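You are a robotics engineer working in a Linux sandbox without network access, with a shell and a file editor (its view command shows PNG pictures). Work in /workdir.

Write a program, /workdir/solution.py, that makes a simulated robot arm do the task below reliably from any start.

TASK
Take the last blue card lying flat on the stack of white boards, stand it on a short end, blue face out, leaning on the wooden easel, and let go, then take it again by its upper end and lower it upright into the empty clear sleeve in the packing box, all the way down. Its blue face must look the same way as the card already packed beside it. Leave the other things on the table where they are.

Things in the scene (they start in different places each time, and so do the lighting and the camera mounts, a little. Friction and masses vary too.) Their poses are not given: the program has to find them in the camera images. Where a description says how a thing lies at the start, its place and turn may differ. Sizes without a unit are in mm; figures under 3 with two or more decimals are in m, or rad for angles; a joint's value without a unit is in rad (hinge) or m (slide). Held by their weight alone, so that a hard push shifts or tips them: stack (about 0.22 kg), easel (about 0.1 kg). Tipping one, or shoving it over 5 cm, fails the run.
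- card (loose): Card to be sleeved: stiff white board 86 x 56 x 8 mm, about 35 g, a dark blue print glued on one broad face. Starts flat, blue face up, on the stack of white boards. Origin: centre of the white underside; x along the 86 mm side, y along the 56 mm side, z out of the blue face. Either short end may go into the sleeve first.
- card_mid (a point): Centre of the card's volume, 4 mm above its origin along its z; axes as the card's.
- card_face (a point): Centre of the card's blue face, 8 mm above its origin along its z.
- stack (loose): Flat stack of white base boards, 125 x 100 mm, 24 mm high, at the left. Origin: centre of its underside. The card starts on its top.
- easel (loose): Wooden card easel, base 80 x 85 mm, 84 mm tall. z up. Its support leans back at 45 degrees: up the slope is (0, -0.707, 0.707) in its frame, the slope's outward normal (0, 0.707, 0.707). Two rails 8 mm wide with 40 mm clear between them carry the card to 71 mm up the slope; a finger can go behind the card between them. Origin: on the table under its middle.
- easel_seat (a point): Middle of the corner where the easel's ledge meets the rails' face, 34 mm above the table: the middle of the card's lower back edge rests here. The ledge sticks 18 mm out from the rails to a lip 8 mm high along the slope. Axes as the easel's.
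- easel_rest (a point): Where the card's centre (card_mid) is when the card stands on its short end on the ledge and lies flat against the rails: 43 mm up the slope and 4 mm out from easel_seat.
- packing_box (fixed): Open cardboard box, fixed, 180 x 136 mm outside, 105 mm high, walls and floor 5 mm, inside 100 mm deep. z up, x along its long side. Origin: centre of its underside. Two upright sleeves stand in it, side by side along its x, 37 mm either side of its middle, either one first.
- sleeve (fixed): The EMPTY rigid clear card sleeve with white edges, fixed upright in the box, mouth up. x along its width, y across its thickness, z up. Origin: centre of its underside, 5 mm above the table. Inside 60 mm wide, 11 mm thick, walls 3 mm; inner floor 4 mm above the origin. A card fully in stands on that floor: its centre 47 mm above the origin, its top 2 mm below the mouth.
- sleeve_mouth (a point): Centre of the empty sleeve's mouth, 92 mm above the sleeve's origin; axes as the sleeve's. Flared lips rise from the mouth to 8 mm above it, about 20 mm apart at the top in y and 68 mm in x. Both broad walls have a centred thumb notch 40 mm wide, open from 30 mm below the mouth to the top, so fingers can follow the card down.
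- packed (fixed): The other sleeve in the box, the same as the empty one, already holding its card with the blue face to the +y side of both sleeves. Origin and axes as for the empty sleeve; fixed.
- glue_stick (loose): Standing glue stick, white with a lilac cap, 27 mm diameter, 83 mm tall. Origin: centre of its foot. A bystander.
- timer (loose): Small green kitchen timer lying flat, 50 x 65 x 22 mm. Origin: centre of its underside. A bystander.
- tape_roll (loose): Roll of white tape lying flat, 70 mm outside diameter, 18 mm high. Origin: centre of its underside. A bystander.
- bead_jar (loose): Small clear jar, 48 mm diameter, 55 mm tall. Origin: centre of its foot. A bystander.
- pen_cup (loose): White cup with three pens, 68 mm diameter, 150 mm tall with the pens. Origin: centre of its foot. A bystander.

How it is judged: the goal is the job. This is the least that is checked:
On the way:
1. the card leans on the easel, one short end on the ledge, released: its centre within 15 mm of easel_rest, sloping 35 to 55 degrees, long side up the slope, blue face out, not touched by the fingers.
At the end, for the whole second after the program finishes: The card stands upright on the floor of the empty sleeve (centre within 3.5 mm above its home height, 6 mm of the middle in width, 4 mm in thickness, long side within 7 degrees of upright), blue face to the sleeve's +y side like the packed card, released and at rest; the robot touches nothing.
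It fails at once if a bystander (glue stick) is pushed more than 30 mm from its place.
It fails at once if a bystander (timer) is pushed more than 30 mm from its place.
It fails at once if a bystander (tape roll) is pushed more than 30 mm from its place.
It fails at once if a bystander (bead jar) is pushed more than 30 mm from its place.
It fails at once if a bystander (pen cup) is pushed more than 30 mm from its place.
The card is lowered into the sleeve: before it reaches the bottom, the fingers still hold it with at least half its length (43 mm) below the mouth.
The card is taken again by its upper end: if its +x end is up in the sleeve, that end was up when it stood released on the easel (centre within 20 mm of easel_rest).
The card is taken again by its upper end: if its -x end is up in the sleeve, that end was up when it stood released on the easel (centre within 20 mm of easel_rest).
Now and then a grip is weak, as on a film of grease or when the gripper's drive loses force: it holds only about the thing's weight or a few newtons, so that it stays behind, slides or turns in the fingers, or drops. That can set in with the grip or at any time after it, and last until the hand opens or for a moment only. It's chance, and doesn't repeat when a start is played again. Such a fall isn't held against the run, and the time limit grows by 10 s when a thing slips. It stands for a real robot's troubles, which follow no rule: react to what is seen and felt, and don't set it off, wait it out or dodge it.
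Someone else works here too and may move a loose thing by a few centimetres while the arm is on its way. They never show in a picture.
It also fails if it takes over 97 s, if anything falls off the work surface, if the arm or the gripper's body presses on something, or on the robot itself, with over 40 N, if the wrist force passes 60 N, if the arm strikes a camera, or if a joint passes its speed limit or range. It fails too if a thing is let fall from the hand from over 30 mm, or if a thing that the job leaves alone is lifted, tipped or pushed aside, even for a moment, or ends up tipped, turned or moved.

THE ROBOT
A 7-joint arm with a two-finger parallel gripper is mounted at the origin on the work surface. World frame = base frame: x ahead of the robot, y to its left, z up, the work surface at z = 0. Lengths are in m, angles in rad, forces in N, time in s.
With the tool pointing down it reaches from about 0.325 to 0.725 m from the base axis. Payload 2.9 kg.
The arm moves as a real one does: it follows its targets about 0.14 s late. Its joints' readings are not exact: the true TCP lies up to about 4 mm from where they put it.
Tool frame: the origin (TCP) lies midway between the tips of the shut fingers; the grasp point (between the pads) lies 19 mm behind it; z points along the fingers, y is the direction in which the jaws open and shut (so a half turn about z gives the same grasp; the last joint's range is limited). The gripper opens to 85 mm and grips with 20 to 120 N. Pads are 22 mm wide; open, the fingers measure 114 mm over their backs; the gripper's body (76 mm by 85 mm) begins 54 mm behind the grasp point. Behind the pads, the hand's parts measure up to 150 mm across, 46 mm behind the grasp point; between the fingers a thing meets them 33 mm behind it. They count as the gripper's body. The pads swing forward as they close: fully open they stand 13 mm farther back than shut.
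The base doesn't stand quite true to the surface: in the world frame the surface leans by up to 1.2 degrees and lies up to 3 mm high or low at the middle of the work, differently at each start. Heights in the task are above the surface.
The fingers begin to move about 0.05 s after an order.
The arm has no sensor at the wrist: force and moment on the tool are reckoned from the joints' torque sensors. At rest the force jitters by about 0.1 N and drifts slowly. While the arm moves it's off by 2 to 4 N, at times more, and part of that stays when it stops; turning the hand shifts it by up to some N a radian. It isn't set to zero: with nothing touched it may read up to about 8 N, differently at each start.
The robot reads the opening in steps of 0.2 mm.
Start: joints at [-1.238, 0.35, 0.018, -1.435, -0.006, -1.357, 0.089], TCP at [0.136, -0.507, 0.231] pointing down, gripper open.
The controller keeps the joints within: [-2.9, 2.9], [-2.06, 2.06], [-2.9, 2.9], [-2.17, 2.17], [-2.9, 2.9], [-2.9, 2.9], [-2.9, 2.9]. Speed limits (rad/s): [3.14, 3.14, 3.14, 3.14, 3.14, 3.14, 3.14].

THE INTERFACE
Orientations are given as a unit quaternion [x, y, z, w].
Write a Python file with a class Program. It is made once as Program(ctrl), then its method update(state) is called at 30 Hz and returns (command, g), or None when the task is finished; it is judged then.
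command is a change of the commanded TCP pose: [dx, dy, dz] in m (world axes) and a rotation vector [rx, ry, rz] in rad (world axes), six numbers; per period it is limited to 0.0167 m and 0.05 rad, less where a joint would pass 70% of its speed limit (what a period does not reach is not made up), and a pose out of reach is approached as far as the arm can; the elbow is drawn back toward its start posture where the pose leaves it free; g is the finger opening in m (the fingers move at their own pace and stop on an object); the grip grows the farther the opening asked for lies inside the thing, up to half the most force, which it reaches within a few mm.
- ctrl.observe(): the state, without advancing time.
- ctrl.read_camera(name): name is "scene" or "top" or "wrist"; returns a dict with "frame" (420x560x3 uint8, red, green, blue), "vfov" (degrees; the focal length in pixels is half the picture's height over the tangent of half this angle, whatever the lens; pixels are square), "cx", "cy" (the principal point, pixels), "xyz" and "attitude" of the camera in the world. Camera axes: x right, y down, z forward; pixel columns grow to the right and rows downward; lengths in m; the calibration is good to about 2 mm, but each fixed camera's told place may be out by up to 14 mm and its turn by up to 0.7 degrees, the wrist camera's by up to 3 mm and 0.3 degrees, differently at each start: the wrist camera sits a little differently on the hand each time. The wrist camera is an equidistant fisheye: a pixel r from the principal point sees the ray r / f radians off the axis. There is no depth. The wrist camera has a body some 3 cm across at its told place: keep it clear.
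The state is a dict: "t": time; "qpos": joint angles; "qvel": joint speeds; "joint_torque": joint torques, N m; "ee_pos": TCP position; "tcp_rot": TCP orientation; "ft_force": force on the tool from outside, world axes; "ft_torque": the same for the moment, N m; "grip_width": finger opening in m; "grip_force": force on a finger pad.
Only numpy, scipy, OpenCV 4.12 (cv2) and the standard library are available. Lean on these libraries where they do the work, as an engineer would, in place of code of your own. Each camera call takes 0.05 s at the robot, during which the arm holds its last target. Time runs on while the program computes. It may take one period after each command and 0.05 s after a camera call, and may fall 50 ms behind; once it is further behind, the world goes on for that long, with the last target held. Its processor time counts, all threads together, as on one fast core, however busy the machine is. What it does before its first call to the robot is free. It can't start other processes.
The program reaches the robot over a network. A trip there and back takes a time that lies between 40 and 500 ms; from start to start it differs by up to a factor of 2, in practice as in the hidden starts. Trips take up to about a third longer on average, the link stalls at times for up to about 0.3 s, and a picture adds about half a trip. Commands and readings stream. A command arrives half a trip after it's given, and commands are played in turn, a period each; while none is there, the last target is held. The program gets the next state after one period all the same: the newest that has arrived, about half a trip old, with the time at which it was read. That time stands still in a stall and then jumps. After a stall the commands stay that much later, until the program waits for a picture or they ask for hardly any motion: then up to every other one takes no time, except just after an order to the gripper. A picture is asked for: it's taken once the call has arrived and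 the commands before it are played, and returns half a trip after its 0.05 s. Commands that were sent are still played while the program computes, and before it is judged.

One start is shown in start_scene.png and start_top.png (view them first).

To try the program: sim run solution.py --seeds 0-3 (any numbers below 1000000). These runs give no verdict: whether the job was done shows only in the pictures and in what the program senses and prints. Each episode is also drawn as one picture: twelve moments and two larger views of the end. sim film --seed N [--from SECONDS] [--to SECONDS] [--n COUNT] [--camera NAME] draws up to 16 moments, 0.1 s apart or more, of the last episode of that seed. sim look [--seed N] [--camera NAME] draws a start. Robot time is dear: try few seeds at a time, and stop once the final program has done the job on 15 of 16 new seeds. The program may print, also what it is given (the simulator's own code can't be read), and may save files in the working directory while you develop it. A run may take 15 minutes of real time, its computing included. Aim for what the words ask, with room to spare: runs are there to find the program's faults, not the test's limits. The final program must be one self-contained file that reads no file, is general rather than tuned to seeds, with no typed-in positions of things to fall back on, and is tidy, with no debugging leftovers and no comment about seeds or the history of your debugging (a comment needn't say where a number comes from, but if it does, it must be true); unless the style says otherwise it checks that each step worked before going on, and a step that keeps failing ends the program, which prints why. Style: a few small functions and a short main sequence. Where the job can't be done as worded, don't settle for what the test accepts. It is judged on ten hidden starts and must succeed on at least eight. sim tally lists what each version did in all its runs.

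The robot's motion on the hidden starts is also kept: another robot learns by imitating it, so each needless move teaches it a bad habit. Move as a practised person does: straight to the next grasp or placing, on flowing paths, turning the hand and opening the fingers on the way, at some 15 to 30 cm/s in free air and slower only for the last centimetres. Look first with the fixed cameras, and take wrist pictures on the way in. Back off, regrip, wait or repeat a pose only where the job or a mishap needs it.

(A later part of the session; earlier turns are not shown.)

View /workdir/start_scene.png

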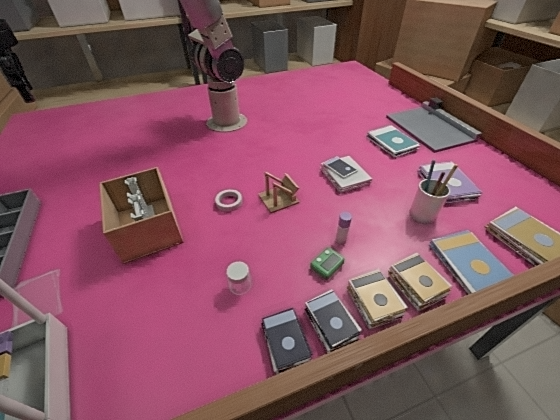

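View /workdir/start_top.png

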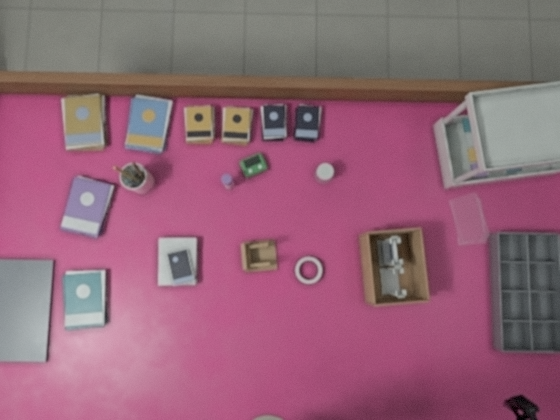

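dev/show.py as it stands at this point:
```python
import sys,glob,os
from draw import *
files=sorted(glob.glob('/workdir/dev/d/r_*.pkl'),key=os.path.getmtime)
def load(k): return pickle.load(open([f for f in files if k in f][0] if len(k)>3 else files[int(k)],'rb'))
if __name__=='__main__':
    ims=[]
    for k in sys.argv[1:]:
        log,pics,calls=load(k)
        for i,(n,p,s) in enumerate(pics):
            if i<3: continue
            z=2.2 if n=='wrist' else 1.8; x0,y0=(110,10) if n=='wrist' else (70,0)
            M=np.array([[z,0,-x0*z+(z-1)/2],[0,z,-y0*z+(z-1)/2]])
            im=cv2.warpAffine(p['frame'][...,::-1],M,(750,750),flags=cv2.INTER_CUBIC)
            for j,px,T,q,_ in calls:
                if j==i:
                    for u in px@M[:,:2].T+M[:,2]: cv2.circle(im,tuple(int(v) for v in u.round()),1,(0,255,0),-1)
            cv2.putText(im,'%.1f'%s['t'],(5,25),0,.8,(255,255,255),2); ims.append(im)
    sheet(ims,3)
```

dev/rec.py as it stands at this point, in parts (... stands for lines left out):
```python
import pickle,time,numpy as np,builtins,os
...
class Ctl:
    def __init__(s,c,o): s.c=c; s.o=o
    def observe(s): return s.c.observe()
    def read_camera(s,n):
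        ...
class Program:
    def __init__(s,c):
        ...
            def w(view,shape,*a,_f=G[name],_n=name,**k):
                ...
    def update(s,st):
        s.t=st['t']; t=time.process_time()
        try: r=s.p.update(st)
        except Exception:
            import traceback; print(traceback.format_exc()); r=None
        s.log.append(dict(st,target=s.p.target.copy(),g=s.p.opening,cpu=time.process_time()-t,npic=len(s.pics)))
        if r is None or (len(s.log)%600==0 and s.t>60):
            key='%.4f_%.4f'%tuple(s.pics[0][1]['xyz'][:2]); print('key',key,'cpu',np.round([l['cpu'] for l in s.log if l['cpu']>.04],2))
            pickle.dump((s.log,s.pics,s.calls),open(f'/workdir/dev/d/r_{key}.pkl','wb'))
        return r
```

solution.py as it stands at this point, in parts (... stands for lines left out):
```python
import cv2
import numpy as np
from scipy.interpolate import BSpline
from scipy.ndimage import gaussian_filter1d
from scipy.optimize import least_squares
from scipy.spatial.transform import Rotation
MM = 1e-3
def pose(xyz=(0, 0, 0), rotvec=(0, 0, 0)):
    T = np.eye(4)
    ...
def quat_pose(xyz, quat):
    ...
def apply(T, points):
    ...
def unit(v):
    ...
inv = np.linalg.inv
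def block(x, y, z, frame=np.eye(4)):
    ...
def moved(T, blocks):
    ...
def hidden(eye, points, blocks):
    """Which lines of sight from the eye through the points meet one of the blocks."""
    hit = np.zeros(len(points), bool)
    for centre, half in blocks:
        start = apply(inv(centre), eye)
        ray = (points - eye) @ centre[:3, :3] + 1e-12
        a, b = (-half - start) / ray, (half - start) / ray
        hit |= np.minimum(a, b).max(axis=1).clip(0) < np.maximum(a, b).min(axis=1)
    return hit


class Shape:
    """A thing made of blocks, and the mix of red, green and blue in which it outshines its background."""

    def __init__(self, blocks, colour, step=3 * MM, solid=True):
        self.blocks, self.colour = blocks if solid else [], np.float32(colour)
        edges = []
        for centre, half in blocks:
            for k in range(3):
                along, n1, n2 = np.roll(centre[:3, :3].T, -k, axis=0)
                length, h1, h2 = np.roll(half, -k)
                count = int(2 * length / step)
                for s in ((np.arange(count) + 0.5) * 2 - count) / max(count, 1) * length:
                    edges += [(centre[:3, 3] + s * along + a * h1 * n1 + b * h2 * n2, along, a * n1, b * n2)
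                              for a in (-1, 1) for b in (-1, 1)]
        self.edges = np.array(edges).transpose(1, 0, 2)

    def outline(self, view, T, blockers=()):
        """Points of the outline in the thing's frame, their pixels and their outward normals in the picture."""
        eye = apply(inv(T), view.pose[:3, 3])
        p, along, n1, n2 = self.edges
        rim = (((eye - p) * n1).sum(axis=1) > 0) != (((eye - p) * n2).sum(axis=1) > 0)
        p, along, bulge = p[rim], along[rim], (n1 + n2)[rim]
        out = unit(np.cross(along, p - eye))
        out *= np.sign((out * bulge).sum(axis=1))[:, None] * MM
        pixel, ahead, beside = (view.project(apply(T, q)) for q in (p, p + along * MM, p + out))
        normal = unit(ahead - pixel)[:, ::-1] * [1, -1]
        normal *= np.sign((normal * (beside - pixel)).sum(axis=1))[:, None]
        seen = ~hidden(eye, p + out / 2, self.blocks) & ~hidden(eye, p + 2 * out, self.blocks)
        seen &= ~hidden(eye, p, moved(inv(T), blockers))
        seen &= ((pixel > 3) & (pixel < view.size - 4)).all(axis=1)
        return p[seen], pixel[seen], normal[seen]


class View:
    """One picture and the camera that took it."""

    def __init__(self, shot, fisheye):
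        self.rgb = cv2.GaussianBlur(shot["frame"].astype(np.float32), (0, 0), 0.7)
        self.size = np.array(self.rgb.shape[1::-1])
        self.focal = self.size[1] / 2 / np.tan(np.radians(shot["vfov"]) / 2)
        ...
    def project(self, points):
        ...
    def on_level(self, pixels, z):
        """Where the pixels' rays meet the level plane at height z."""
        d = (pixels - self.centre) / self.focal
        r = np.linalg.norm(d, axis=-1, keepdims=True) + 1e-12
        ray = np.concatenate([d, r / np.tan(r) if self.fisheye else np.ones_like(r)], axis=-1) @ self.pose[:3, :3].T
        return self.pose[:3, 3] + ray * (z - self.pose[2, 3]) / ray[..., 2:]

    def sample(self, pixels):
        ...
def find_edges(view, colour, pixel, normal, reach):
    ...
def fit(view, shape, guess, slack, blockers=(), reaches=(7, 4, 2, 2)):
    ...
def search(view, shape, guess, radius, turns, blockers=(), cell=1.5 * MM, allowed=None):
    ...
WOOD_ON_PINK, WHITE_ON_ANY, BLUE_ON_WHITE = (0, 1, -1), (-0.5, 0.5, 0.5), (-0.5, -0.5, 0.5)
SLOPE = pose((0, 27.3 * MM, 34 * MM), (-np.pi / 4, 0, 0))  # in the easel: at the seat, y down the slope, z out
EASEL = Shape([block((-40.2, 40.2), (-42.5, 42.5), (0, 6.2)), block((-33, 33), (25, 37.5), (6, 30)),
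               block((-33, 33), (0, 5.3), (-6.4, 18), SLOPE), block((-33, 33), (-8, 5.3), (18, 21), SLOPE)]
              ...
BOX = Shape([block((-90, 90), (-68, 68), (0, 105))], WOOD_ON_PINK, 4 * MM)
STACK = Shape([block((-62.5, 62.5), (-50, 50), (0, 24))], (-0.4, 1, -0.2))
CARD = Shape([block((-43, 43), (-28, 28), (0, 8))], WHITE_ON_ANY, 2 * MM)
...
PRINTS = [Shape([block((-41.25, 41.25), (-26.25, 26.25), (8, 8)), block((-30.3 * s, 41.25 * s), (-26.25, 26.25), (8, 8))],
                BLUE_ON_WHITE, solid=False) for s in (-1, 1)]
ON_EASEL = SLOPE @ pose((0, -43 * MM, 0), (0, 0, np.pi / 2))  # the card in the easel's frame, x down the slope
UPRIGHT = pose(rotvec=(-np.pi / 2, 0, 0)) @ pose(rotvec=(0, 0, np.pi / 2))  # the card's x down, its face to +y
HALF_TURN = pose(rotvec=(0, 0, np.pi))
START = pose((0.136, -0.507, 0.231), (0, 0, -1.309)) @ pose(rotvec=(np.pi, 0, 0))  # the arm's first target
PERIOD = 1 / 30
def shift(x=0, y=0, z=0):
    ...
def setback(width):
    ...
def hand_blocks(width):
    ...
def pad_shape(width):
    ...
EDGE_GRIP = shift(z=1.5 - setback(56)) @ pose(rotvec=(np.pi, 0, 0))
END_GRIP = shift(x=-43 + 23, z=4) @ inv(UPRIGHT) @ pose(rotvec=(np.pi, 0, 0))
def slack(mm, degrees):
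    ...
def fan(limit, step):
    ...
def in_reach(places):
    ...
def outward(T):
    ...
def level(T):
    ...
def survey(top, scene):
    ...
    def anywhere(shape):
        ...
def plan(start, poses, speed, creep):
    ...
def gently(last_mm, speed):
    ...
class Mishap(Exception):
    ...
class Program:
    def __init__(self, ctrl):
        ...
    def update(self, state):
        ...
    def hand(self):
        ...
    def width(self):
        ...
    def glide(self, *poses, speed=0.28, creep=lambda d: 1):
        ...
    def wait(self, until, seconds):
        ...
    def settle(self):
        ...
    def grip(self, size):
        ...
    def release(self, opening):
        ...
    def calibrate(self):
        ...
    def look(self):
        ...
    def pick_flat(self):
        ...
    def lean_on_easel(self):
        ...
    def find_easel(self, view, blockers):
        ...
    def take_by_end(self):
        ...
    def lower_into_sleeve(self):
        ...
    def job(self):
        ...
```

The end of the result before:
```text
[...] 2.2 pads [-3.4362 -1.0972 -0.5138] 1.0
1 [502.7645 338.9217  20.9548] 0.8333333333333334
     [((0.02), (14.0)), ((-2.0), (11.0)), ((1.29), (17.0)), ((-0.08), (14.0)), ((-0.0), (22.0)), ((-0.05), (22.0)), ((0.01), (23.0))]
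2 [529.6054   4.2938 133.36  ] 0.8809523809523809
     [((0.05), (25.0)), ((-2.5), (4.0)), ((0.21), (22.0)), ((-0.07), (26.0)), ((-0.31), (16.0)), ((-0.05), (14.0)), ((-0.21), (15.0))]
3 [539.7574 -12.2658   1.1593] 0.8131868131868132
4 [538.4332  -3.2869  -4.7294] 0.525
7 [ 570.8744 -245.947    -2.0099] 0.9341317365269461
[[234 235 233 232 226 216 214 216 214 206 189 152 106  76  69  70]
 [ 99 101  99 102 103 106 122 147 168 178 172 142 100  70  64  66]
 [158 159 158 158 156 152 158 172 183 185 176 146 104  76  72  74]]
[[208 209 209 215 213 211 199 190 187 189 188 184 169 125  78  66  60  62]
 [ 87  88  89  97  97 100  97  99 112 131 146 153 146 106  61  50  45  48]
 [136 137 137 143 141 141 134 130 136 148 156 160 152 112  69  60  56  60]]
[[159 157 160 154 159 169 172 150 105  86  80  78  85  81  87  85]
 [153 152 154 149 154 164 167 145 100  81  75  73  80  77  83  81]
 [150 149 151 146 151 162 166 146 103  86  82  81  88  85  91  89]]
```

```bash
cd /workdir/dev; cat > lin2.py <<'E'
import sys;sys.path.insert(0,'/workdir')
from show import *
from solution import *
log,pics,calls=load('0.4593_0.0101')
for j,dz in ((1,.0050),(2,.0024)):
    i,_,T0,_,vp=calls[j]; v=View(pics[i][1],True); v.pose=vp
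    T=T0.copy(); d=T0[:3,3]-vp[:3,3]; T[:3,3]-=d*dz/abs(d@T0[:3,2])
    sh=Shape([block((-41,41),(-26,26),(8,8)),block((-28.5,41),(-26,26),(8,8))],BLUE_ON_WHITE,solid=False)
    pts,px,n=sh.outline(v,T); s,st=find_edges(v,sh.colour,px,n,3); e=px+s[:,None]*n
    v.pose=inv(T)@vp; P=v.on_level(e,.008)*1e3
    print([np.median(P[m,k]).round(2) for m,k in ((pts[:,0]>.0409,0),(abs(pts[:,0]+.0285)<1e-5,0),(pts[:,0]<-.0409,0),(pts[:,1]>.0259,1),(pts[:,1]<-.0259,1))])
cv2.imwrite('../m.png',cv2.resize(pics[6][1]['frame'][...,::-1],None,fx=2.5,fy=2.5,interpolation=cv2.INTER_CUBIC))
E
python3 lin2.py
```

View /workdir/m.png

```text
[np.float64(40.3), np.float64(-28.44), np.float64(-41.78), np.float64(25.66), np.float64(-25.63)]
[np.float64(40.6), np.float64(-28.32), np.float64(-42.02), np.float64(25.75), np.float64(-25.76)]
```

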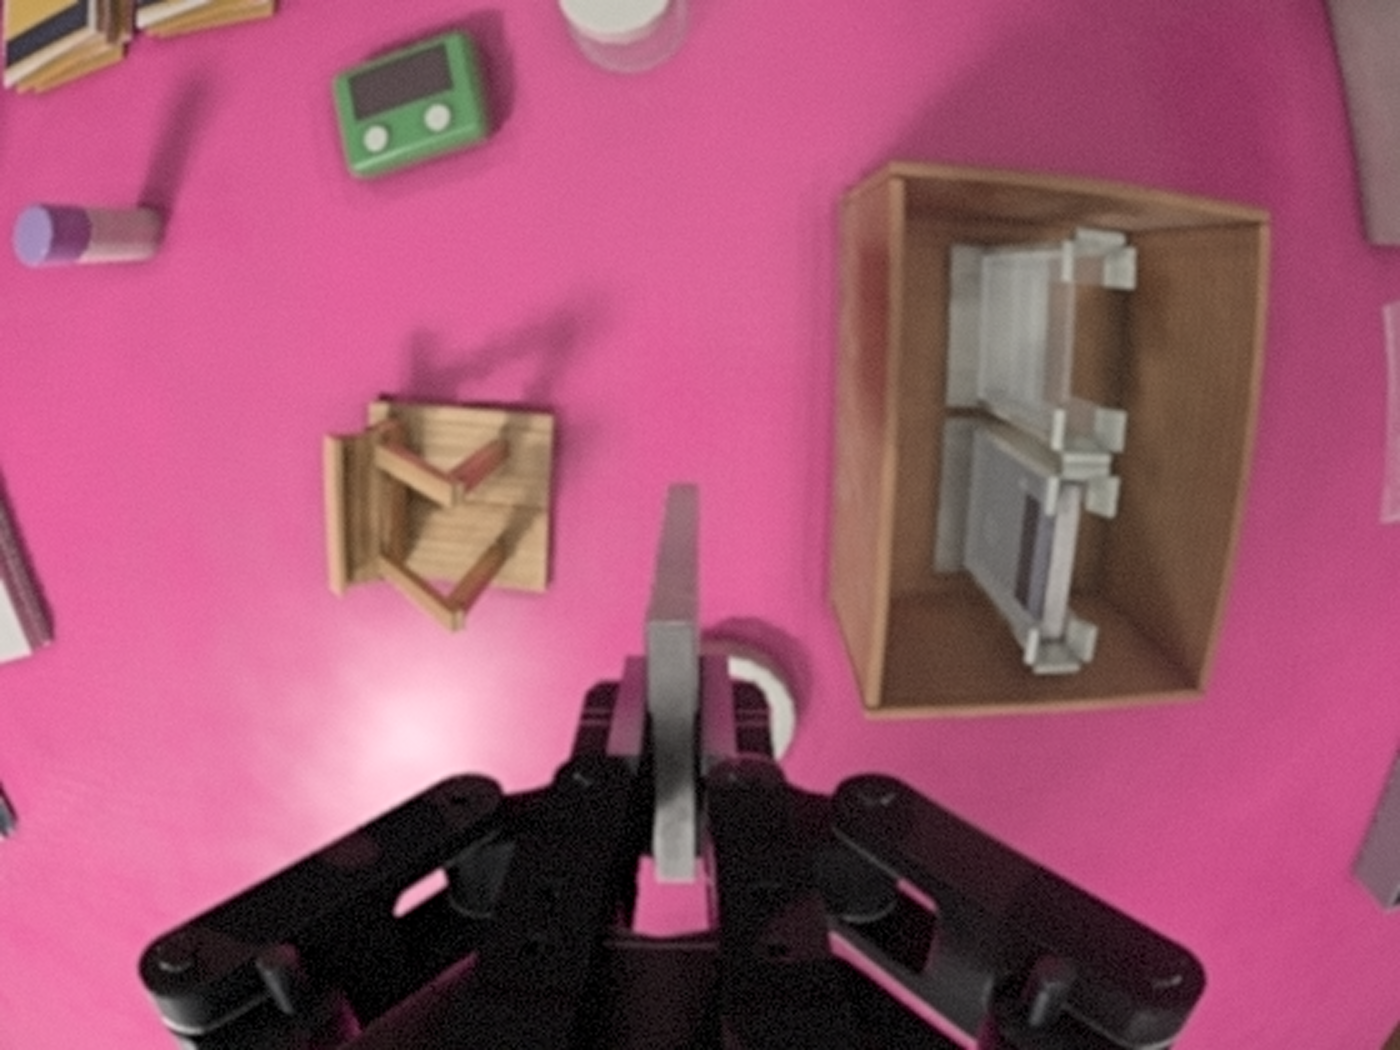

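```bash
cd /workdir; cat > solution.py <<'E'
"""Stand the blue card on the easel, take it again by its upper end and lower it into the empty sleeve.

Things are found by matching the outlines of block models to the pictures: roughly with the fixed
cameras, then exactly with the wrist camera just before each grasp or placing.
Poses are 4x4 matrices in metres; sizes, shifts and finger openings are written in mm.
"""
import cv2
import numpy as np
from numpy.linalg import inv, norm
from scipy.interpolate import BSpline
from scipy.ndimage import gaussian_filter1d
from scipy.optimize import least_squares
from scipy.spatial.transform import Rotation

MM = 1e-3
PERIOD = 1 / 30


# ---------------------------------------------------------------- geometry

def pose(xyz=(0, 0, 0), rotvec=(0, 0, 0)):
    T = np.eye(4)
    T[:3, :3] = cv2.Rodrigues(np.array(rotvec, float))[0]
    T[:3, 3] = xyz
    return T


def quat_pose(xyz, quat):
    return pose(xyz, Rotation.from_quat(quat).as_rotvec())


def shift(x=0, y=0, z=0):
    return pose(np.array([x, y, z]) * MM)


def turn(x=0, y=0, z=0):
    return pose(rotvec=np.radians([x, y, z]))


def rotvec(T):
    return Rotation.from_matrix(T[:3, :3]).as_rotvec()


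def apply(T, points):
    return np.asarray(points) @ T[:3, :3].T + T[:3, 3]


def unit(v):
    return v / (norm(v, axis=-1, keepdims=True) + 1e-12)


def apart(A, B):
    """Distance between two poses in mm."""
    return norm(A[:3, 3] - B[:3, 3]) / MM


def at_height(T, z):
    return shift(z=z - T[2, 3] / MM) @ T


def outward(T):
    """Of a pose and its half turn about z, the one whose x points away from the robot."""
    return T if T[:2, 0] @ T[:2, 3] > 0 else T @ turn(z=180)


def block(x, y, z, frame=np.eye(4)):
    """A cuboid from its extents within a frame: (pose of its centre, half sizes)."""
    span = np.sort([x, y, z], axis=1) * MM
    return frame @ pose(span.mean(axis=1)), np.diff(span, axis=1)[:, 0] / 2


def moved(T, blocks):
    return [(T @ centre, half) for centre, half in blocks]


def hidden(eye, points, blocks):
    """Which lines of sight from the eye through the points meet one of the blocks."""
    hit = np.zeros(len(points), bool)
    for centre, half in blocks:
        start = (eye - centre[:3, 3]) @ centre[:3, :3]
        ray = (points - eye) @ centre[:3, :3] + 1e-12
        a, b = (-half - start) / ray, (half - start) / ray
        hit |= np.minimum(a, b).max(axis=1).clip(0) < np.maximum(a, b).min(axis=1)
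    return hit


# ---------------------------------------------------------------- vision

class View:
    """One picture and the camera that took it."""

    def __init__(self, ctrl, name):
        shot = ctrl.read_camera(name)
        self.rgb = cv2.GaussianBlur(shot["frame"].astype(np.float32), (0, 0), 0.7)
        self.size = np.array(self.rgb.shape[1::-1])
        self.focal = self.size[1] / 2 / np.tan(np.radians(shot["vfov"]) / 2)
        self.centre = np.array([shot["cx"], shot["cy"]])
        self.pose = quat_pose(shot["xyz"], shot["attitude"])
        self.fisheye = name == "wrist"
        self.hand = None  # the hand's pose, in a wrist picture
        self.blockers = []  # blocks that hide parts of the picture

    def project(self, points):
        v = (points - self.pose[:3, 3]) @ self.pose[:3, :3]
        r, depth = np.hypot(v[..., :1], v[..., 1:2]) + 1e-12, v[..., 2:]
        return self.centre + self.focal * v[..., :2] / r * (np.arctan2(r, depth) if self.fisheye else r / depth)

    def on_level(self, pixels, z):
        """Where the pixels' rays meet the level plane at height z."""
        d = (pixels - self.centre) / self.focal
        r = norm(d, axis=-1, keepdims=True) + 1e-12
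        ray = np.hstack([d, r / np.tan(r) if self.fisheye else np.ones_like(r)]) @ self.pose[:3, :3].T
        return self.pose[:3, 3] + ray * (z - self.pose[2, 3]) / ray[:, 2:]

    def sample(self, pixels):
        return cv2.remap(self.rgb, np.float32(pixels), None, cv2.INTER_LINEAR, borderMode=cv2.BORDER_REPLICATE)

    def colour(self, T, x, y, z):
        """Median colour of a patch, given by its extents in the frame T."""
        patch = np.stack(np.meshgrid(*(np.linspace(*span, 5) for span in (x, y, z))), axis=-1).reshape(1, -1, 3)
        return np.median(self.sample(self.project(apply(T, patch * MM)))[0], axis=0)


class Shape:
    """A thing made of blocks, and the mix of red, green and blue in which it outshines its background."""

    def __init__(self, blocks, mix, step=3, solid=True, only=lambda point, along: True):
        self.blocks, self.mix = blocks if solid else [], np.float32(mix)
        edges = []
        for centre, half in blocks:
            for k in range(3):
                along, n1, n2 = np.roll(centre[:3, :3].T, -k, axis=0)
                length, h1, h2 = np.roll(half, -k)
                count = int(2 * length / (step * MM))
                edges += [(centre[:3, 3] + s * along + a * h1 * n1 + b * h2 * n2, along, a * n1, b * n2)
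                          for s in np.linspace(-length, length, 2 * count + 1)[1::2] for a in (-1, 1) for b in (-1, 1)]
        self.edges = np.array([e for e in edges if only(e[0] / MM, e[1])]).transpose(1, 0, 2)

    def outline(self, view, T):
        """Visible points of the outline in the thing's frame, their pixels and their outward normals."""
        eye = apply(inv(T), view.pose[:3, 3])
        p, along, n1, n2 = self.edges
        rim = (((eye - p) * n1).sum(axis=1) > 0) != (((eye - p) * n2).sum(axis=1) > 0)
        p, along, bulge = p[rim], along[rim], (n1 + n2)[rim]
        out = unit(np.cross(along, p - eye))
        out *= np.sign((out * bulge).sum(axis=1))[:, None] * MM
        pixel, ahead, beside = view.project(apply(T, [p, p + along * MM, p + out]))
        normal = across(ahead - pixel, beside - pixel)
        seen = ~hidden(eye, np.vstack([p + out / 2, p + 2 * out]), self.blocks).reshape(2, -1).any(axis=0)
        seen &= ~hidden(view.pose[:3, 3], apply(T, p), view.blockers)
        seen &= ((pixel > 3) & (pixel < view.size - 4)).all(axis=1)
        return p[seen], pixel[seen], normal[seen]


def across(tangent, side):
    """Unit normals of plane tangents, on the given side."""
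    normal = unit(tangent)[:, ::-1] * [1, -1]
    return normal * np.sign((normal * side).sum(axis=1))[:, None]


def search(view, shape, guess, radius, turns, cell=2):
    """Slide and turn a pose on the table, within the arm's reach, to where its outline matches best.
    Returns the pose and a score from 0 to 1."""
    tries = [guess @ turn(z=angle) for angle in turns]
    tries = [(T, *shape.outline(view, T)) for T in tries]
    tries = [t for t in tries if len(t[1]) > 10]
    if not tries:
        return guess, 0.0
    z = apply(*tries[0][:2])[:, 2].mean()
    on_plan = lambda pixel: (view.on_level(pixel, z) - guess[:3, 3])[:, :2] / (cell * MM)
    half = int(max(abs(on_plan(pixel)).max() for _, _, pixel, _ in tries)) + 2
    ticks = np.arange(-half - radius // cell, half + radius // cell + 1) * cell * MM
    plan = np.dstack(np.broadcast_arrays(guess[0, 3] + ticks, guess[1, 3] + ticks[:, None], z))
    picture = cv2.GaussianBlur(view.sample(view.project(plan)) @ shape.mix, (0, 0), 1.0)
    fall = -np.dstack(np.gradient(picture)[::-1])
    fall /= norm(fall, axis=2, keepdims=True) + 5
    places = plan[half:-half, half:-half, :2].reshape(-1, 2)
    in_reach = abs(norm(places, axis=1) - 0.525) < 0.22
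    best = guess, 0.0
    for T, _, pixel, normal in tries:
        at = on_plan(pixel)
        out = across(on_plan(pixel + normal[:, ::-1] * [1, -1]) - at, on_plan(pixel + normal) - at)
        template = np.zeros((2 * half + 1, 2 * half + 1, 2), np.float32)
        np.add.at(template, tuple((at.round().astype(int) + half).T[::-1]), out / len(at))
        score = cv2.matchTemplate(fall, template, cv2.TM_CCORR).ravel() * in_reach
        if score.max() > best[1]:
            T[:2, 3] = places[score.argmax()]
            best = T, float(score.max())
    return best


def find_edges(view, mix, pixel, normal, reach):
    """The steepest fall of the colour mix along each normal: its distance in pixels and its steepness."""
    steps = np.arange(-reach - 1, reach + 1.1, 0.5)
    profile = view.sample(pixel[:, None] + steps[:, None] * normal[:, None]) @ mix
    fall, steps = profile[:, :-2] - profile[:, 2:], steps[1:-1]
    i = 1 + (fall * (1 - 0.5 * (steps / (reach + 1)) ** 2))[:, 1:-1].argmax(axis=1)
    a, b, c = (fall[np.arange(len(i)), i + k] for k in (-1, 0, 1))
    return steps[i] + 0.5 * np.clip((c - a) / np.maximum(2 * (2 * b - a - c), 1e-3), -1, 1), b


def fit(view, shape, guess, mm, degrees, reaches=(8, 5, 3, 2)):
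    """Refine a pose that is good to about mm and degrees (along and about the thing's own axes).
    Returns the pose and the share of the outline that the picture bears out."""
    slack = np.r_[np.broadcast_to(mm, 3) * MM, np.radians(np.broadcast_to(degrees, 3))]
    at = lambda x: guess @ pose(x[:3] * slack[:3], x[3:] * slack[3:])
    x = np.zeros(6)
    for reach in reaches:
        points, pixel, normal = shape.outline(view, at(x))
        if len(points) < 10:
            return guess, 0.0
        distance, steep = find_edges(view, shape.mix, pixel, normal, reach)
        edge, weight = pixel + distance[:, None] * normal, np.clip(steep / 6 - 0.4, 0, 1)
        miss = lambda x: ((view.project(apply(at(x), points)) - edge) * normal).sum(axis=1)
        soften = lambda r: r / (1 + (4 * r / reach) ** 2) ** 0.4
        x = least_squares(lambda x: np.r_[weight * soften(miss(x)), x], x, method="lm", xtol=1e-3, ftol=1e-3).x
    return at(x), float(np.mean((abs(miss(x)) < 1.2) & (weight > 0.2)))


def best_of(results, good_enough=1.0):
    """The (pose, score, ...) with the highest score, or the first that is good enough."""
    best = None
    for result in results:
        if best is None or result[1] > best[1]:
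            best = result
        if best[1] >= good_enough:
            break
    return best


def warmth(rgb):
    """About 0 for white and blue, 0.25 for cardboard."""
    return (rgb[0] - rgb[2]) / (rgb.sum() + 1)


# ---------------------------------------------------------------- the things and the hand

WOOD_ON_PINK, WHITE_ON_WARM, BLUE_ON_WHITE = (0, 1, -1), (-0.5, 0.5, 0.5), (-0.5, -0.5, 0.5)
SLOPE = shift(y=27.3, z=34) @ turn(x=-45)  # the easel's seat: y down the slope, z out
EASEL = Shape([block((-40.2, 40.2), (-42.5, 42.5), (0, 6.2)), block((-33, 33), (25, 37.5), (6, 30)),
               block((-33, 33), (0, 5.3), (-6.4, 18), SLOPE), block((-33, 33), (-8, 5.3), (18, 21), SLOPE)]
              + [block((20 * s, 28 * s), (-71, 0), (-6.4, 0), SLOPE) for s in (-1, 1)]
              + [block((20 * s, 28 * s), (-24.3, -16.3), (0, 66)) for s in (-1, 1)], WOOD_ON_PINK)
BOX = Shape([block((-90, 90), (-68, 68), (0, 105))], WOOD_ON_PINK, step=4)
STACK = Shape([block((-62.5, 62.5), (-50, 50), (0, 24))], (-0.4, 1, -0.2))

# The card's frame is kept with z out of the face that shows, and x toward the end that goes down.
CARD = Shape([block((-43, 43), (-28, 28), (0, 8))], WHITE_ON_WARM, step=2)
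CORNERS = Shape(CARD.blocks + [block((-43, -43), (-28, 28), (0, 8))], WHITE_ON_WARM, step=0.5, solid=False,
                only=lambda point, along: along[2] > 0.9 and 1.5 < point[2] < 6.5)
BACK = Shape([block((-43, 43), (-28, 28), (8, 8))], WHITE_ON_WARM)
PRINTS = [Shape([block((end * s, 40.7 * s), (-25.7, 25.7), (8, 8)) for end in (-41.3, -28)],  # whole; its dark field
                BLUE_ON_WHITE, solid=False) for s in (1, -1)]  # the pale band may be at either end

UPRIGHT = turn(x=-90) @ turn(z=90)  # the card with its x down and its face to +y
ON_EASEL = SLOPE @ shift(y=-43) @ turn(z=90)  # the card in the easel's frame
DOWN = turn(x=180)  # the hand pointing down, its camera to +x
START = shift(136, -507, 231) @ turn(z=-75) @ DOWN  # the hand's target before the first command
JOINT_RANGE = np.array([2.9, 2.06, 2.9, 2.17, 2.9, 2.9, 2.9])
WIDTH, THICKNESS = 56, 8


def in_sleeve(x):
    """The card's pose in the box's frame when it is home in the sleeve at x."""
    return shift(x=x, z=52) @ UPRIGHT @ shift(z=-4)


def setback(opening):
    """How far the finger tips stand behind the TCP; the fingers swing on parallel links."""
    return 0.935 * (56.94 - np.sqrt(57.15 ** 2 - (opening / 2 - 4.9) ** 2))


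def hand_blocks(opening):
    tip, gap = -setback(opening), opening / 2
    return ([block((-13, 13), (s * (gap - 1), s * (gap + 18)), (tip - 40, tip + 2)) for s in (-1, 1)]
            + [block((-20, 20), (s * (gap + 1), s * 75), (-100, tip - 42)) for s in (-1, 1)]
            + [block((-38, 38), (-45, 45), (-110, -70))])


def pad_shape(opening):
    """The pads' tips and inner faces as the wrist camera sees them, dark against the table."""
    tip, gap = -setback(opening), opening / 2 + 0.4
    return Shape([block((-10, 10), (s * gap, s * (gap + 7)), (tip - 37, tip)) for s in (-1, 1)], (-1, 0, 0), step=1,
                 only=lambda point, along: abs(point[1]) < gap + 5.5 and point[2] > tip - 25)


# The hand in the card's frame: across the long edges, and over the upper end.
EDGE_GRIP = shift(z=2 - setback(WIDTH - 2)) @ DOWN
END_GRIP = shift(x=-20, z=4) @ inv(UPRIGHT) @ DOWN


class Mishap(Exception):
    """A step did not work; the job may still be saved."""


class Stuck(Exception):
    """The job cannot go on."""


def survey(top, scene):
    """Rough poses of the card, the easel and the box."""
    def anywhere(name, shape, turns):
        rough, _ = search(top, shape, shift(x=450), 450, turns, cell=6)
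        T, score = search(top, shape, rough, 24, range(-9, 10, 3))
        if score < 0.25:
            raise Stuck(f"the {name} is not to be seen")
        return T

    stack = anywhere("stack", STACK, range(-84, 96, 12))
    easel = anywhere("easel", EASEL, range(-45, 45, 15))
    box = anywhere("box", BOX, range(-84, 96, 12))
    card, _ = search(top, PRINTS[0], stack @ shift(z=24), 36, range(0, 360, 10))
    facing = max((easel @ turn(z=angle) for angle in range(0, 360, 90)),
                 key=lambda T: search(scene, EASEL, T, 45, (-5, 0, 5), cell=3)[1])
    return outward(card), facing, outward(box)


def find_easel(view, guess, radius=70):
    easel, _ = search(view, EASEL, guess, radius, range(-24, 25, 6))
    easel, quality = fit(view, EASEL, easel, 5, (0.8, 0.8, 5))
    if quality < 0.5:
        raise Mishap("the easel is not where it was")
    return easel


def find_box(view, guess):
    box, _ = search(view, BOX, guess, 40, range(-6, 7, 3))
    return fit(view, BOX, box, 5, (1, 1, 3))


def find_face(view, guess, radius, turns, mm, degrees):
    """The card by the face that it shows: pose, quality and which face."""
    def match(faces):
        rough, _, face = best_of((*search(view, face, guess, radius, turns), face) for face in faces)
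        return *fit(view, face, rough, mm, degrees), face

    return best_of(map(match, (PRINTS, [BACK])), good_enough=0.7)


def filled(view, box, x):
    """Whether a card's white top edge shows in the sleeve at x; through an empty one the cardboard does."""
    return warmth(view.colour(box, (x - 14, x + 14), (-2, 2), (95, 95))) < 0.08


# ---------------------------------------------------------------- motion

def coordinates(T):
    """Place, tilt and twist of the hand; the twist is counted so that the last joint stays in range."""
    tilt = unit(np.cross([0, 0, -1], T[:3, 2])) * np.arccos(np.clip(-T[2, 2], -1, 1))
    heading, wrist = (pose(rotvec=-tilt) @ T)[:2, 0], apply(T, [0, 0, -0.313])[:2]
    twist = np.angle(complex(*wrist)) + np.angle(complex(*heading) / complex(*wrist))
    return np.r_[T[:3, 3], tilt[:2], twist]


def path(poses, speed_limit, acceleration=0.5, turn_rate=1.1, lever=0.15):
    """Targets, one a period, on a smooth curve from the first pose to the last that rounds off those between.
    speed_limit gives the speed at a distance in mm from the end."""
    degree = min(2, len(poses) - 1)
    knots = np.r_[[0] * degree, np.linspace(0, 1, len(poses) - degree + 1), [1] * degree]
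    curve = BSpline(knots, [coordinates(T) for T in poses], degree)
    u = np.linspace(0, 1, 200)
    step = np.diff(curve(u), axis=0) * np.repeat([1, lever], 3)
    length, angle, ds = norm(step[:, :3], axis=1), norm(step[:, 3:], axis=1) / lever, norm(step, axis=1) + 1e-9
    to_go = np.cumsum(length[::-1])[::-1] / MM
    bend = norm(np.gradient(unit(step), axis=0), axis=1) / ds + 1e-9
    v = ds / (np.maximum(length / speed_limit(to_go), angle / turn_rate) + 1e-9)
    v = np.r_[0, np.minimum(v, np.sqrt(acceleration / bend)), 0]
    s = np.r_[0, np.cumsum(ds) - ds / 2, ds.sum()]
    v = np.sqrt((v ** 2 + 2 * acceleration * abs(s[1:-1, None] - s)).min(axis=1))
    t = np.r_[0, np.cumsum(ds / v)] / PERIOD
    ticks = gaussian_filter1d(np.interp(np.arange(-2, t[-1] + 3), t, u), 1.2, mode="nearest")
    return [pose(c[:3], (c[3], c[4], 0)) @ pose(rotvec=(0, 0, c[5])) @ DOWN for c in curve(np.r_[ticks[1:-1], 1])]


def briskly(to_go):
    return 0.29


def gently(to_go):
    return np.minimum(0.2, 0.03 + 0.003 * (to_go - 7).clip(0))


def into_sleeve(to_go):
    """Slowly through the lips, and slower still onto the floor."""
    return np.minimum(0.04 + 0.002 * abs(to_go - 96), 0.02 + 0.003 * (to_go - 8).clip(0)).clip(0, 0.2)


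class Arm:
    """Moves, grips and looks. The methods that take time yield one target a period."""

    def __init__(self, ctrl):
        self.ctrl, self.state = ctrl, None
        self.target, self.opening = START, 85
        self.last_step = np.zeros(6)
        self.holding = None  # the size of what is between the fingers
        self.fell_behind = False  # a joint met a limit, so the controller's target may differ from ours
        self.told_mount = self.mount = None

    def sense(self, state):
        self.state = state
        self.hand, self.width = quat_pose(state["ee_pos"], state["tcp_rot"]), state["grip_width"] / MM
        self.fell_behind |= max(abs(state["qvel"])) > 2.05 or min(JOINT_RANGE - abs(state["qpos"])) < 0.02

    def command(self, target):
        self.last_step = np.r_[target[:3, 3] - self.target[:3, 3], rotvec(target @ inv(self.target))]
        self.target = target
        return self.last_step, self.opening * MM

    def check_hold(self):
        if self.holding and self.width < self.holding - 1 and self.state["grip_force"] < 3:
            self.holding = None
            step = self.last_step
            for share in np.linspace(0.85, 0.15, 6):
                turned = pose(rotvec=share * step[3:]) @ self.target
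                turned[:3, 3] = self.target[:3, 3] + share * step[:3]
                yield turned
            raise Mishap("the card slipped from the fingers")

    def glide(self, *poses, speed=briskly, opening=None):
        """Move through free air; the fingers go to the opening when a third of the way is done."""
        targets = path([self.target, *poses], speed)
        for i, target in enumerate(targets):
            if opening and i == len(targets) // 3:
                self.opening = opening
            yield from self.check_hold()
            yield target

    def wait(self, seconds, until=lambda: False):
        for _ in range(round(seconds / PERIOD)):
            if until():
                return True
            yield from self.check_hold()
            yield self.target
        return False

    def approach(self, *poses, speed=gently, touch=8):
        """Move to a pose near things and wait until the arm is there or, within touch mm of it, feels something."""
        unloaded = np.array(self.state["ft_force"])
        pushed = lambda newtons: norm(self.state["ft_force"] - unloaded) > newtons
        near = lambda mm: apart(self.hand, poses[-1]) < mm
        for target in self.glide(*poses, speed=speed):
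            if pushed(16):
                break
            yield target
        yield from self.wait(1.2, lambda: near(1.2) or pushed(16) or near(touch) and pushed(7))
        if pushed(16):
            yield from self.glide(self.hand)
        if not near(touch):
            raise Mishap("something is in the hand's way")

    def grip(self, size):
        for _ in range(3):
            self.opening = size - 4
            firm = lambda: self.state["grip_force"] > 12 and abs(self.width - size) < 3
            if (yield from self.wait(1.6, firm)):
                self.holding = size
                return
            if abs(self.width - size) > 2:
                break
            yield from self.release(size + 10)
        raise Mishap("the fingers got no firm hold of the card")

    def release(self, opening):
        self.holding, self.opening = None, opening
        part_open = (2 * self.width + opening) / 3
        if not (yield from self.wait(2.5, lambda: self.width > part_open)):
            raise Stuck("the fingers do not open")

    def calibrate(self):
        """Correct the wrist camera's told place on the hand by where it sees the pads. The arm must be at rest."""
        view = View(self.ctrl, "wrist")
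        self.sense(self.ctrl.observe())
        self.told_mount = view.pose = inv(self.hand) @ view.pose
        pads, quality = fit(view, pad_shape(self.width), np.eye(4), 3, 0.15, reaches=(12, 8, 4, 2))
        self.mount = inv(pads) @ self.told_mount if quality > 0.6 else self.told_mount

    def look(self):
        """A wrist picture, with the hand's pose at that moment."""
        if self.fell_behind:
            yield from self.wait(1.5)
            self.target, self.fell_behind = self.hand, False
        yield from self.wait(0.1)
        view = View(self.ctrl, "wrist")
        self.sense(self.ctrl.observe())
        yield from self.check_hold()
        view.hand = view.pose @ inv(self.told_mount)
        view.pose = view.hand @ self.mount
        view.blockers = moved(view.hand, hand_blocks(self.width))
        return view

    def lift_off(self, z):
        """The way point that takes a held card up and away from where it rests."""
        return at_height(self.target @ shift(z=-35), z)

    def back_off(self):
        """The way point, if one is needed, that draws the fingers out along their length."""
        return [self.target @ shift(z=-75)] if self.target[2, 3] < 0.11 else []


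# ---------------------------------------------------------------- the job

class Program:
    def __init__(self, ctrl):
        self.ctrl, self.arm = ctrl, Arm(ctrl)
        self.card = self.easel = self.box = None  # poses in the world
        self.held = None  # the card in the hand's frame
        self.leaning = ON_EASEL  # the card in the easel's frame
        self.face = None  # the shape of the face that the card shows
        self.dropped = False  # the card may lie askew
        self.sleeve_x = None  # the empty sleeve's place in the box
        self.targets = self.job()

    def update(self, state):
        self.arm.sense(state)
        try:
            return self.arm.command(next(self.targets))
        except Stuck as reason:
            print(f"Stopping: {reason}.")
        except StopIteration:
            print("The card is in the sleeve.")
        return None

    def job(self):
        top, scene = View(self.ctrl, "top"), View(self.ctrl, "scene")
        self.arm.calibrate()
        self.card, self.easel, self.box = survey(top, scene)
        steps = [self.pick_up, self.lean_on_easel, self.take_by_end, self.lower_into_sleeve]
        for attempt in range(5):
            try:
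                for step in steps if attempt == 0 else (yield from self.recover()):
                    yield from step()
                return
            except Mishap as mishap:
                print(f"Mishap: {mishap}.")
        raise Stuck("too many mishaps")

    def pick_up(self):
        """Take the flat card across its long edges."""
        arm = self.arm
        over = shift(z=75) @ self.card @ EDGE_GRIP @ shift(x=-30)
        here, there = (complex(*T[:2, 3]) for T in (arm.target, over))
        sweep = np.angle(there / here)
        over = pose(rotvec=(0, 0, -0.04 * np.sign(sweep))) @ over
        middle = (here + there) / 2 / np.cos(sweep / 2) ** 1.7
        via = pose((middle.real, middle.imag, arm.target[2, 3]), (0, 0, np.angle(middle))) @ DOWN
        yield from arm.glide(*([via] if abs(sweep) > 0.5 else []), over, opening=78)
        view = yield from arm.look()
        tilt = 8 if self.dropped else 0.6
        card, quality, self.face = find_face(view, self.card, 70, range(-30, 31, 6), 6, (tilt, tilt, 5))
        if quality < 0.6:
            raise Mishap("the card is not where it was")
        self.card, grip = card, card @ EDGE_GRIP
        self.check_room(grip)
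        yield from arm.approach(shift(z=50) @ grip, grip)
        yield from arm.grip(WIDTH)
        self.held = inv(EDGE_GRIP)

    def lean_on_easel(self):
        """Stand the held card on the ledge, against the rails, and let go."""
        arm = self.arm
        hand_at = lambda up, out: self.easel @ ON_EASEL @ shift(x=-up, z=out) @ inv(self.held)
        over = shift(z=70) @ hand_at(0, 0)
        z = over[2, 3] / MM + 20
        yield from arm.glide(arm.lift_off(max(z, arm.target[2, 3] / MM)), at_height(over, z), over)
        view = yield from arm.look()
        self.measure_hold(view)
        expected, self.easel = self.easel, find_easel(view, self.easel)
        if apart(expected, self.easel) > 40:
            yield from arm.glide(shift(z=70) @ hand_at(0, 0))
            view = yield from arm.look()
            self.measure_hold(view)
            self.easel = find_easel(view, self.easel)
        yield from arm.approach(hand_at(34, 13), hand_at(1.5, 1))
        yield from arm.release(arm.holding + 22)
        self.leaning = ON_EASEL

    def take_by_end(self):
        """Take the leaning card by its upper end, one finger behind it between the rails."""
        arm = self.arm
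        over = self.easel @ self.leaning @ shift(x=-50, z=20) @ END_GRIP @ shift(x=-20)
        yield from arm.glide(*arm.back_off(), shift(z=35) @ over, over, opening=32)
        view = yield from arm.look()
        hand_blockers = view.blockers
        view.blockers = hand_blockers + moved(self.easel @ self.leaning, CARD.blocks)
        self.easel = find_easel(view, self.easel)
        view.blockers = hand_blockers
        card, quality = fit(view, CARD, self.easel @ self.leaning, (1.5, 3, 1), (0.5, 0.5, 1.5))
        if quality < 0.35 or apart(card, self.easel @ self.leaning) > 7:
            raise Mishap("the card does not stand on the easel as it should")
        grip = card @ shift(z=0.5) @ END_GRIP
        yield from arm.approach(grip @ shift(z=-48), grip)
        yield from arm.grip(THICKNESS)
        self.held = inv(END_GRIP)
        if self.face is BACK:
            self.held, self.face = self.held @ shift(z=THICKNESS) @ turn(x=180), PRINTS[0]

    def lower_into_sleeve(self):
        """Lower the held card to the floor of the empty sleeve, let go and see that it stays there."""
        arm = self.arm
        beside = lambda: self.box @ shift(x=-40, y=95, z=128) @ in_sleeve(0) @ inv(self.held)
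        yield from arm.glide(arm.lift_off(205), beside())
        if not self.read_box((yield from arm.look())):
            self.box = self.box @ turn(z=180)
            yield from arm.glide(beside())
            if not self.read_box((yield from arm.look())):
                raise Stuck("the packed card shows no blue face on either side")
        hand_at = lambda up: self.box @ in_sleeve(self.sleeve_x) @ shift(x=-up) @ inv(self.held)
        yield from arm.approach(hand_at(128), hand_at(85), hand_at(-2), speed=into_sleeve)
        yield from arm.release(26)
        yield from arm.glide(*arm.back_off())
        if not filled((yield from arm.look()), self.box, self.sleeve_x):
            raise Mishap("the card is not in the sleeve")

    def read_box(self, view):
        """Place the box and choose the empty sleeve. Tells whether the packed card's blue faces this way."""
        self.measure_hold(view)
        grip = self.held @ END_GRIP
        if abs(rotvec(grip)[1]) > np.radians(10) or abs(grip[0, 3]) > 6 * MM or not -4 * MM < grip[2, 3] < 12 * MM:
            raise Mishap("the card has shifted too far in the fingers")
        box, quality = find_box(view, self.box)
        empty = [x for x in (-37, 37) if not filled(view, box, x)]
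        if quality < 0.6 or len(empty) != 1:
            raise Mishap("no empty sleeve is to be seen")
        self.box, self.sleeve_x = box, empty[0]
        return warmth(view.colour(box, (-empty[0] - 14, -empty[0] + 14), (4, 4), (72, 88))) < 0.075

    def measure_hold(self, view):
        """See how the card sits in the fingers, where it may have slid or turned, and mask it in the picture."""
        by_edges = self.arm.holding == WIDTH
        if by_edges:
            shape, pivot, mm, degrees = self.face, 0, (4, 0.5, 2), (1, 5, 1)
            slides = [shift(x=x) for x in (0, 6, -6, 12, -12, 18, -18, 24, 30)]
        else:
            shape, pivot, mm, degrees = CORNERS, -11, (4, 2, 0.2), (0.1, 0.1, 2)
            slides = [shift(z=z) for z in (0, 5, 10, 15)]
        turns = [shift(z=pivot) @ turn(y=a) @ shift(z=-pivot) for a in (0, 5, -5, 10, -10, 16, -16, 24, -24)]
        blockers, view.blockers = view.blockers, []
        guesses = (view.hand @ slide @ spin @ self.held for spin in turns for slide in slides)
        card, quality = best_of((fit(view, shape, T, mm, degrees) for T in guesses), good_enough=0.75)
        if quality < 0.5:
            raise Mishap("the card's place in the fingers is unclear")
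        self.held = inv(view.hand) @ card
        view.blockers = blockers + moved(card, CARD.blocks)

    def check_room(self, grip):
        """Refuse a grasp at which the hand would meet the box or the easel."""
        hull = apply(grip, [np.multiply((x, s * y, z), MM) for s in (-1, 1) for x, y, z in (
            (11, 47, -10), (-11, 47, -10), (0, 55, -30), (15, 74, -65), (-15, 74, -65), (38, 42, -75), (-38, 42, -75))])
        for centre, half in moved(self.box, BOX.blocks) + moved(self.easel, EASEL.blocks):
            if (abs(apply(inv(centre), hull)) < half + 2 * MM).all(axis=1).any():
                raise Stuck("the card lies too close to the box or the easel to be taken")

    def take_from_sleeve(self):
        """Draw out a card that fell into the sleeve, so that it can be lowered."""
        grip = self.box @ in_sleeve(self.sleeve_x) @ END_GRIP
        self.arm.opening = 26
        yield from self.arm.approach(grip @ shift(z=-110), grip)
        yield from self.arm.grip(THICKNESS)
        self.held = inv(END_GRIP)
        yield from self.arm.glide(grip @ shift(z=-125))

    def recover(self):
        """After a mishap, get clear and find the card. Returns the steps that finish the job from there."""
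        arm = self.arm
        finish = [self.take_by_end, self.lower_into_sleeve]
        stand_again = [self.lean_on_easel, *finish]
        if arm.holding:
            if arm.target[2, 3] < 0.19 and apart(arm.target, self.box) < 200 and arm.holding == THICKNESS:
                yield from arm.glide(at_height(arm.target, 205))
            return stand_again
        if arm.back_off():
            yield from arm.release(min(arm.width + 20, 85))
        last_seen = arm.hand[:3, 3]
        for z in (200, 270):
            over = pose(last_seen, (0, 0, np.arctan2(last_seen[1], last_seen[0]) / 2)) @ DOWN @ shift(x=-40)
            yield from arm.glide(*arm.back_off(), at_height(over, z), opening=85)
            view = yield from arm.look()
            if self.sleeve_x and apart(at_height(arm.hand, 0), self.box) < 130 and filled(view, self.box, self.sleeve_x):
                return [self.take_from_sleeve, self.lower_into_sleeve]
            if self.find_on_easel(view):
                seated = apart(self.leaning, ON_EASEL) < 6 and norm(rotvec(inv(ON_EASEL) @ self.leaning)) < 0.1
                return finish if seated and self.face is not BACK else [self.take_by_end, *stand_again]
            if self.find_lying(view, last_seen):
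                turn_over = [self.lean_on_easel, self.take_by_end] if self.face is BACK else []
                return [self.pick_up, *turn_over, *stand_again]
        raise Stuck("the card is nowhere to be found where it could be taken")

    def find_on_easel(self, view):
        try:
            self.easel = find_easel(view, self.easel)
        except Mishap:
            return False
        fits = ((*fit(view, face, self.easel @ ON_EASEL @ shift(x=-up), (4, 4, 1.5), (1, 1, 5)), face)
                for face in (*PRINTS, BACK) for up in (0, 8, 16))
        card, quality, face = best_of(fits, good_enough=0.75)
        if quality > 0.6:
            self.leaning, self.face = inv(self.easel) @ card, face
        return quality > 0.6

    def find_lying(self, view, near):
        guess = at_height(pose(near), 10)
        card, quality, face = find_face(view, guess, 240, range(0, 180, 10), (6, 6, 15), (6, 6, 6))
        if quality > 0.6:
            self.card, self.face, self.dropped = outward(card), face, True
        return quality > 0.6
E
cat > dev/rec.py <<'E'
import pickle,time,numpy as np,os
np.set_printoptions(precision=1,suppress=True,linewidth=200)
G={'__name__':'sol'}
exec(compile(open('/workdir/solution.py').read(),'solution.py','exec'),G)
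FAULT=open('/workdir/dev/fault.py').read() if os.path.exists('/workdir/dev/fault.py') else ''
class Ctl:
    def __init__(s,c,o): s.c=c; s.o=o
    def observe(s): return s.c.observe()
    def read_camera(s,n):
        p=s.c.read_camera(n); s.o.pics.append((n,p,s.c.observe())); return p
class Program:
    def __init__(s,c):
        s.pics=[];s.log=[];s.calls=[];s.p=G['Program'](Ctl(c,s)); s.t=0; s.step=''; s.t0=0; s.mem={}; s.lines=[]
        G['print']=lambda *a:print('%.1f'%s.t,'**',*a)
        names={id(G[k]):k for k in 'EASEL BOX CARD CORNERS BACK'.split()}; names.update({id(p):'PRINT' for p in G['PRINTS']})
        def w(view,shape,guess,*a,_f=G['fit'],**k):
            r=_f(view,shape,guess,*a,**k); n=names.get(id(shape),'pads')
            s.calls.append((len(s.pics)-1,shape.outline(view,r[0])[1],r[0],r[1],view.pose.copy()))
            d=np.linalg.inv(guess)@r[0]
            s.lines.append((r[1],'%s q%.2f at %s d%s r%s'%(n,r[1],r[0][:3,3]*1e3,d[:3,3]*1e3,np.degrees(G['rotvec'](d)))))
            return r
        G['fit']=w
        def wm(rgb,_f=G['warmth']): r=_f(rgb); s.lines.append((1,'warm %.3f'%r)); return r
        G['warmth']=wm
        for n in 'pick_up lean_on_easel take_by_end lower_into_sleeve recover take_from_sleeve'.split():
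            def st(_f=getattr(s.p,n),_n=n):
                s.step=_n; s.t0=s.t; s.mem[_n]=s.mem.get(_n,0)+1; return _f()
            setattr(s.p,n,st)
    def update(s,st):
        s.t=st['t']; t=time.process_time()
        try: r=s.p.update(st)
        except Exception:
            import traceback; print(traceback.format_exc()); r=None
        if s.lines:
            L=s.lines if len(s.lines)<8 else [l for l in s.lines if l[0]>.55][-7:]+[(0,'(%d fits)'%len(s.lines))]
            print('%.1f'%s.t,s.step[:5],' | '.join(l[1] for l in L)); s.lines=[]
        if FAULT and r is not None:
            e=dict(s=s,r=r,st=st,np=np,arm=s.p.arm,G=G); exec(FAULT,e); r=e['r']
        s.log.append(dict(st,target=s.p.arm.target.copy(),g=s.p.arm.opening,cpu=time.process_time()-t,npic=len(s.pics),step=s.step,hold=s.p.arm.holding))
        if r is None or (len(s.log)%300==0 and s.t>70):
            key='%.4f_%.4f'%tuple(s.pics[0][1]['xyz'][:2])
            F={}
            for l in s.log:
                f0=F.setdefault(l['step'],[l['ft_force'],0]); f0[1]=max(f0[1],np.linalg.norm(l['ft_force']-s.log[0]['ft_force']))
            print('key',key,'cpu',[round(l['cpu'],2) for l in s.log if l['cpu']>.04],'dF',{k[:5]:round(float(v[1])) for k,v in F.items()},'mingrip',min([l['grip_force'] for l in s.log if l['hold']]+[99]))
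            pickle.dump((s.log,s.pics,s.calls),open(f'/workdir/dev/d/r_{key}.pkl','wb'))
        return r
E
sim run dev/rec.py --seeds 2-4
```

```text
seed 2: ran (29.17 s, 0.46 s of it while the program computed)
  peaks (forces smoothed over 0.04 s; joint_speed as a share of its limit): {'wrist_N': 15.2, 'joint_speed': 0.34}; upsets: ['easel was moved 19 mm at 10.8 s']
  printed:
    0.0 pick_ pads q0.99 at [-3.9  1.2 -0.7] d[-3.9  1.2 -0.7] r[-0.  0.  0.]
    5.9 pick_ PRINT q0.99 at [514.  292.6  25.1] d[ 0.5 -1.3  1.1] r[ 0.2  0.1 -2.2]
    11.3 lean_ PRINT q1.00 at [486.6  29.5 136.8] d[ 2.  -0.   1.6] r[ 0.  -0.1  0. ] | EASEL q0.99 at [490.6  17.4   0.6] d[-1.1 -1.1  0.6] r[0.2 0.3 1.3]
    16.8 take_ EASEL q0.95 at [489.7  21.3  -2.5] d[-1.5  1.5 -3.2] r[0.1 0.1 0.6] | CARD q0.70 at [488.6  17.5  61.8] d[-0.3  0.3 -0.4] r[ 0.  -0.6 -0.3]
    21.7 lower CORNERS q1.00 at [ 559.3 -192.3  184.5] d[-1.8 -1.1  0. ] r[ 0.  -0.   0.2] | BOX q1.00 at [ 591.5 -285.5   -6.8] d[-0.6 -1.5 -6.8] r[ 0.9  0.4 -1.1] | warm 0.025 | warm 0.189 | warm 0.046
    27.2 ** The card is in the sleeve.
    27.2 lower warm 0.024
    key 0.4527_0.0041 cpu [0.31, 0.06, 0.08, 0.06, 0.04] dF {'pick_': 5, 'lean_': 3, 'take_': 5, 'lower': 15} mingrip 58.434287309646606
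seed 3: ran (29.07 s, 0.46 s of it while the program computed)
  peaks (forces smoothed over 0.04 s; joint_speed as a share of its limit): {'wrist_N': 18.37, 'joint_speed': 0.32}; upsets: ['easel was moved 25 mm at 4.1 s']
  printed:
    0.0 pick_ pads q0.99 at [-1.5  0.9 -2.2] d[-1.5  0.9 -2.2] r[ 0.1 -0.  -0.1]
    5.6 pick_ PRINT q0.85 at [404.2 263.1  17. ] d[-1.7 -1.  -7. ] r[-0.  -0.5 -0.6]
    11.3 lean_ PRINT q0.85 at [564.7  -5.  135.5] d[1.7 0.  1.1] r[ 0.4 -0.3 -0.2] | EASEL q0.99 at [549.4  24.5  -1.8] d[ 3.2  2.7 -1.8] r[-0.1 -0.6  1.5]
    17.2 take_ EASEL q0.98 at [548.9  28.2  -4.8] d[-0.5  1.7 -3. ] r[ 0.4 -0.5  0.4] | CARD q0.82 at [549.3  24.5  60.1] d[-0.6 -1.7  0. ] r[ 0.1 -0.4 -0.4]
    22.0 lower CORNERS q1.00 at [ 463.8 -218.3  182.6] d[-1.2  1.8 -0. ] r[-0.  -0.   0.9] | BOX q1.00 at [ 521.4 -286.7   -8.4] d[-0.7 -0.5 -8.4] r[0.4 0.  0.9] | warm 0.083 | warm 0.013 | warm -0.027
    27.1 ** The card is in the sleeve.
    27.1 lower warm 0.013
    key 0.4455_-0.0013 cpu [0.3, 0.06, 0.07, 0.08, 0.04] dF {'pick_': 5, 'lean_': 6, 'take_': 5, 'lower': 17} mingrip 58.44243407249451
seed 4: ran (29.82 s, 0.46 s of it while the program computed)
  peaks (forces smoothed over 0.04 s; joint_speed as a share of its limit): {'wrist_N': 10.47, 'joint_speed': 0.27}
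  printed:
    0.0 pick_ pads q0.98 at [-1.4  1.   1.6] d[-1.4  1.   1.6] r[ 0.   0.  -0.1]
    5.5 pick_ PRINT q1.00 at [554.9 209.4  24.9] d[ 1.1 -0.1  0.9] r[-0.3  0.5  2.9]
    12.2 lean_ PRINT q1.00 at [510.4  44.5 136.6] d[0.7 0.1 0.2] r[-0.4  0.3  0.2] | EASEL q1.00 at [513.6  36.9   4.8] d[-0.3  2.9  4.8] r[-0.5  1.   0.1]
    17.8 take_ EASEL q0.98 at [512.6  41.2   2.4] d[-0.8  2.4 -2.4] r[ 0.3 -0.6  0.6] | CARD q0.65 at [512.6  38.   66.4] d[ 0.1  0.8 -0.4] r[ 0.  -0.   0.6]
    22.4 lower CORNERS q0.75 at [ 506.9 -138.1  182.4] d[-0.2 -0.1  0. ] r[0.  0.  0.3] | BOX q1.00 at [ 539.6 -250.8    1.6] d[-2.4  1.1  1.6] r[ 0.2  1.1 -0.9] | warm 0.010 | warm 0.147 | warm 0.027
    27.8 ** The card is in the sleeve.
    27.8 lower warm 0.010
    key 0.4575_-0.0004 cpu [0.29, 0.07, 0.08, 0.08, 0.04] dF {'pick_': 8, 'lean_': 18, 'take_': 8, 'lower': 11} mingrip 40.59801936149597
seed 2 drawn, picture: /workdir/pics/film_6_2.png
seed 3 drawn, picture: /workdir/pics/film_6_3.png
seed 4 drawn, picture: /workdir/pics/film_6_4.png
3 run
```

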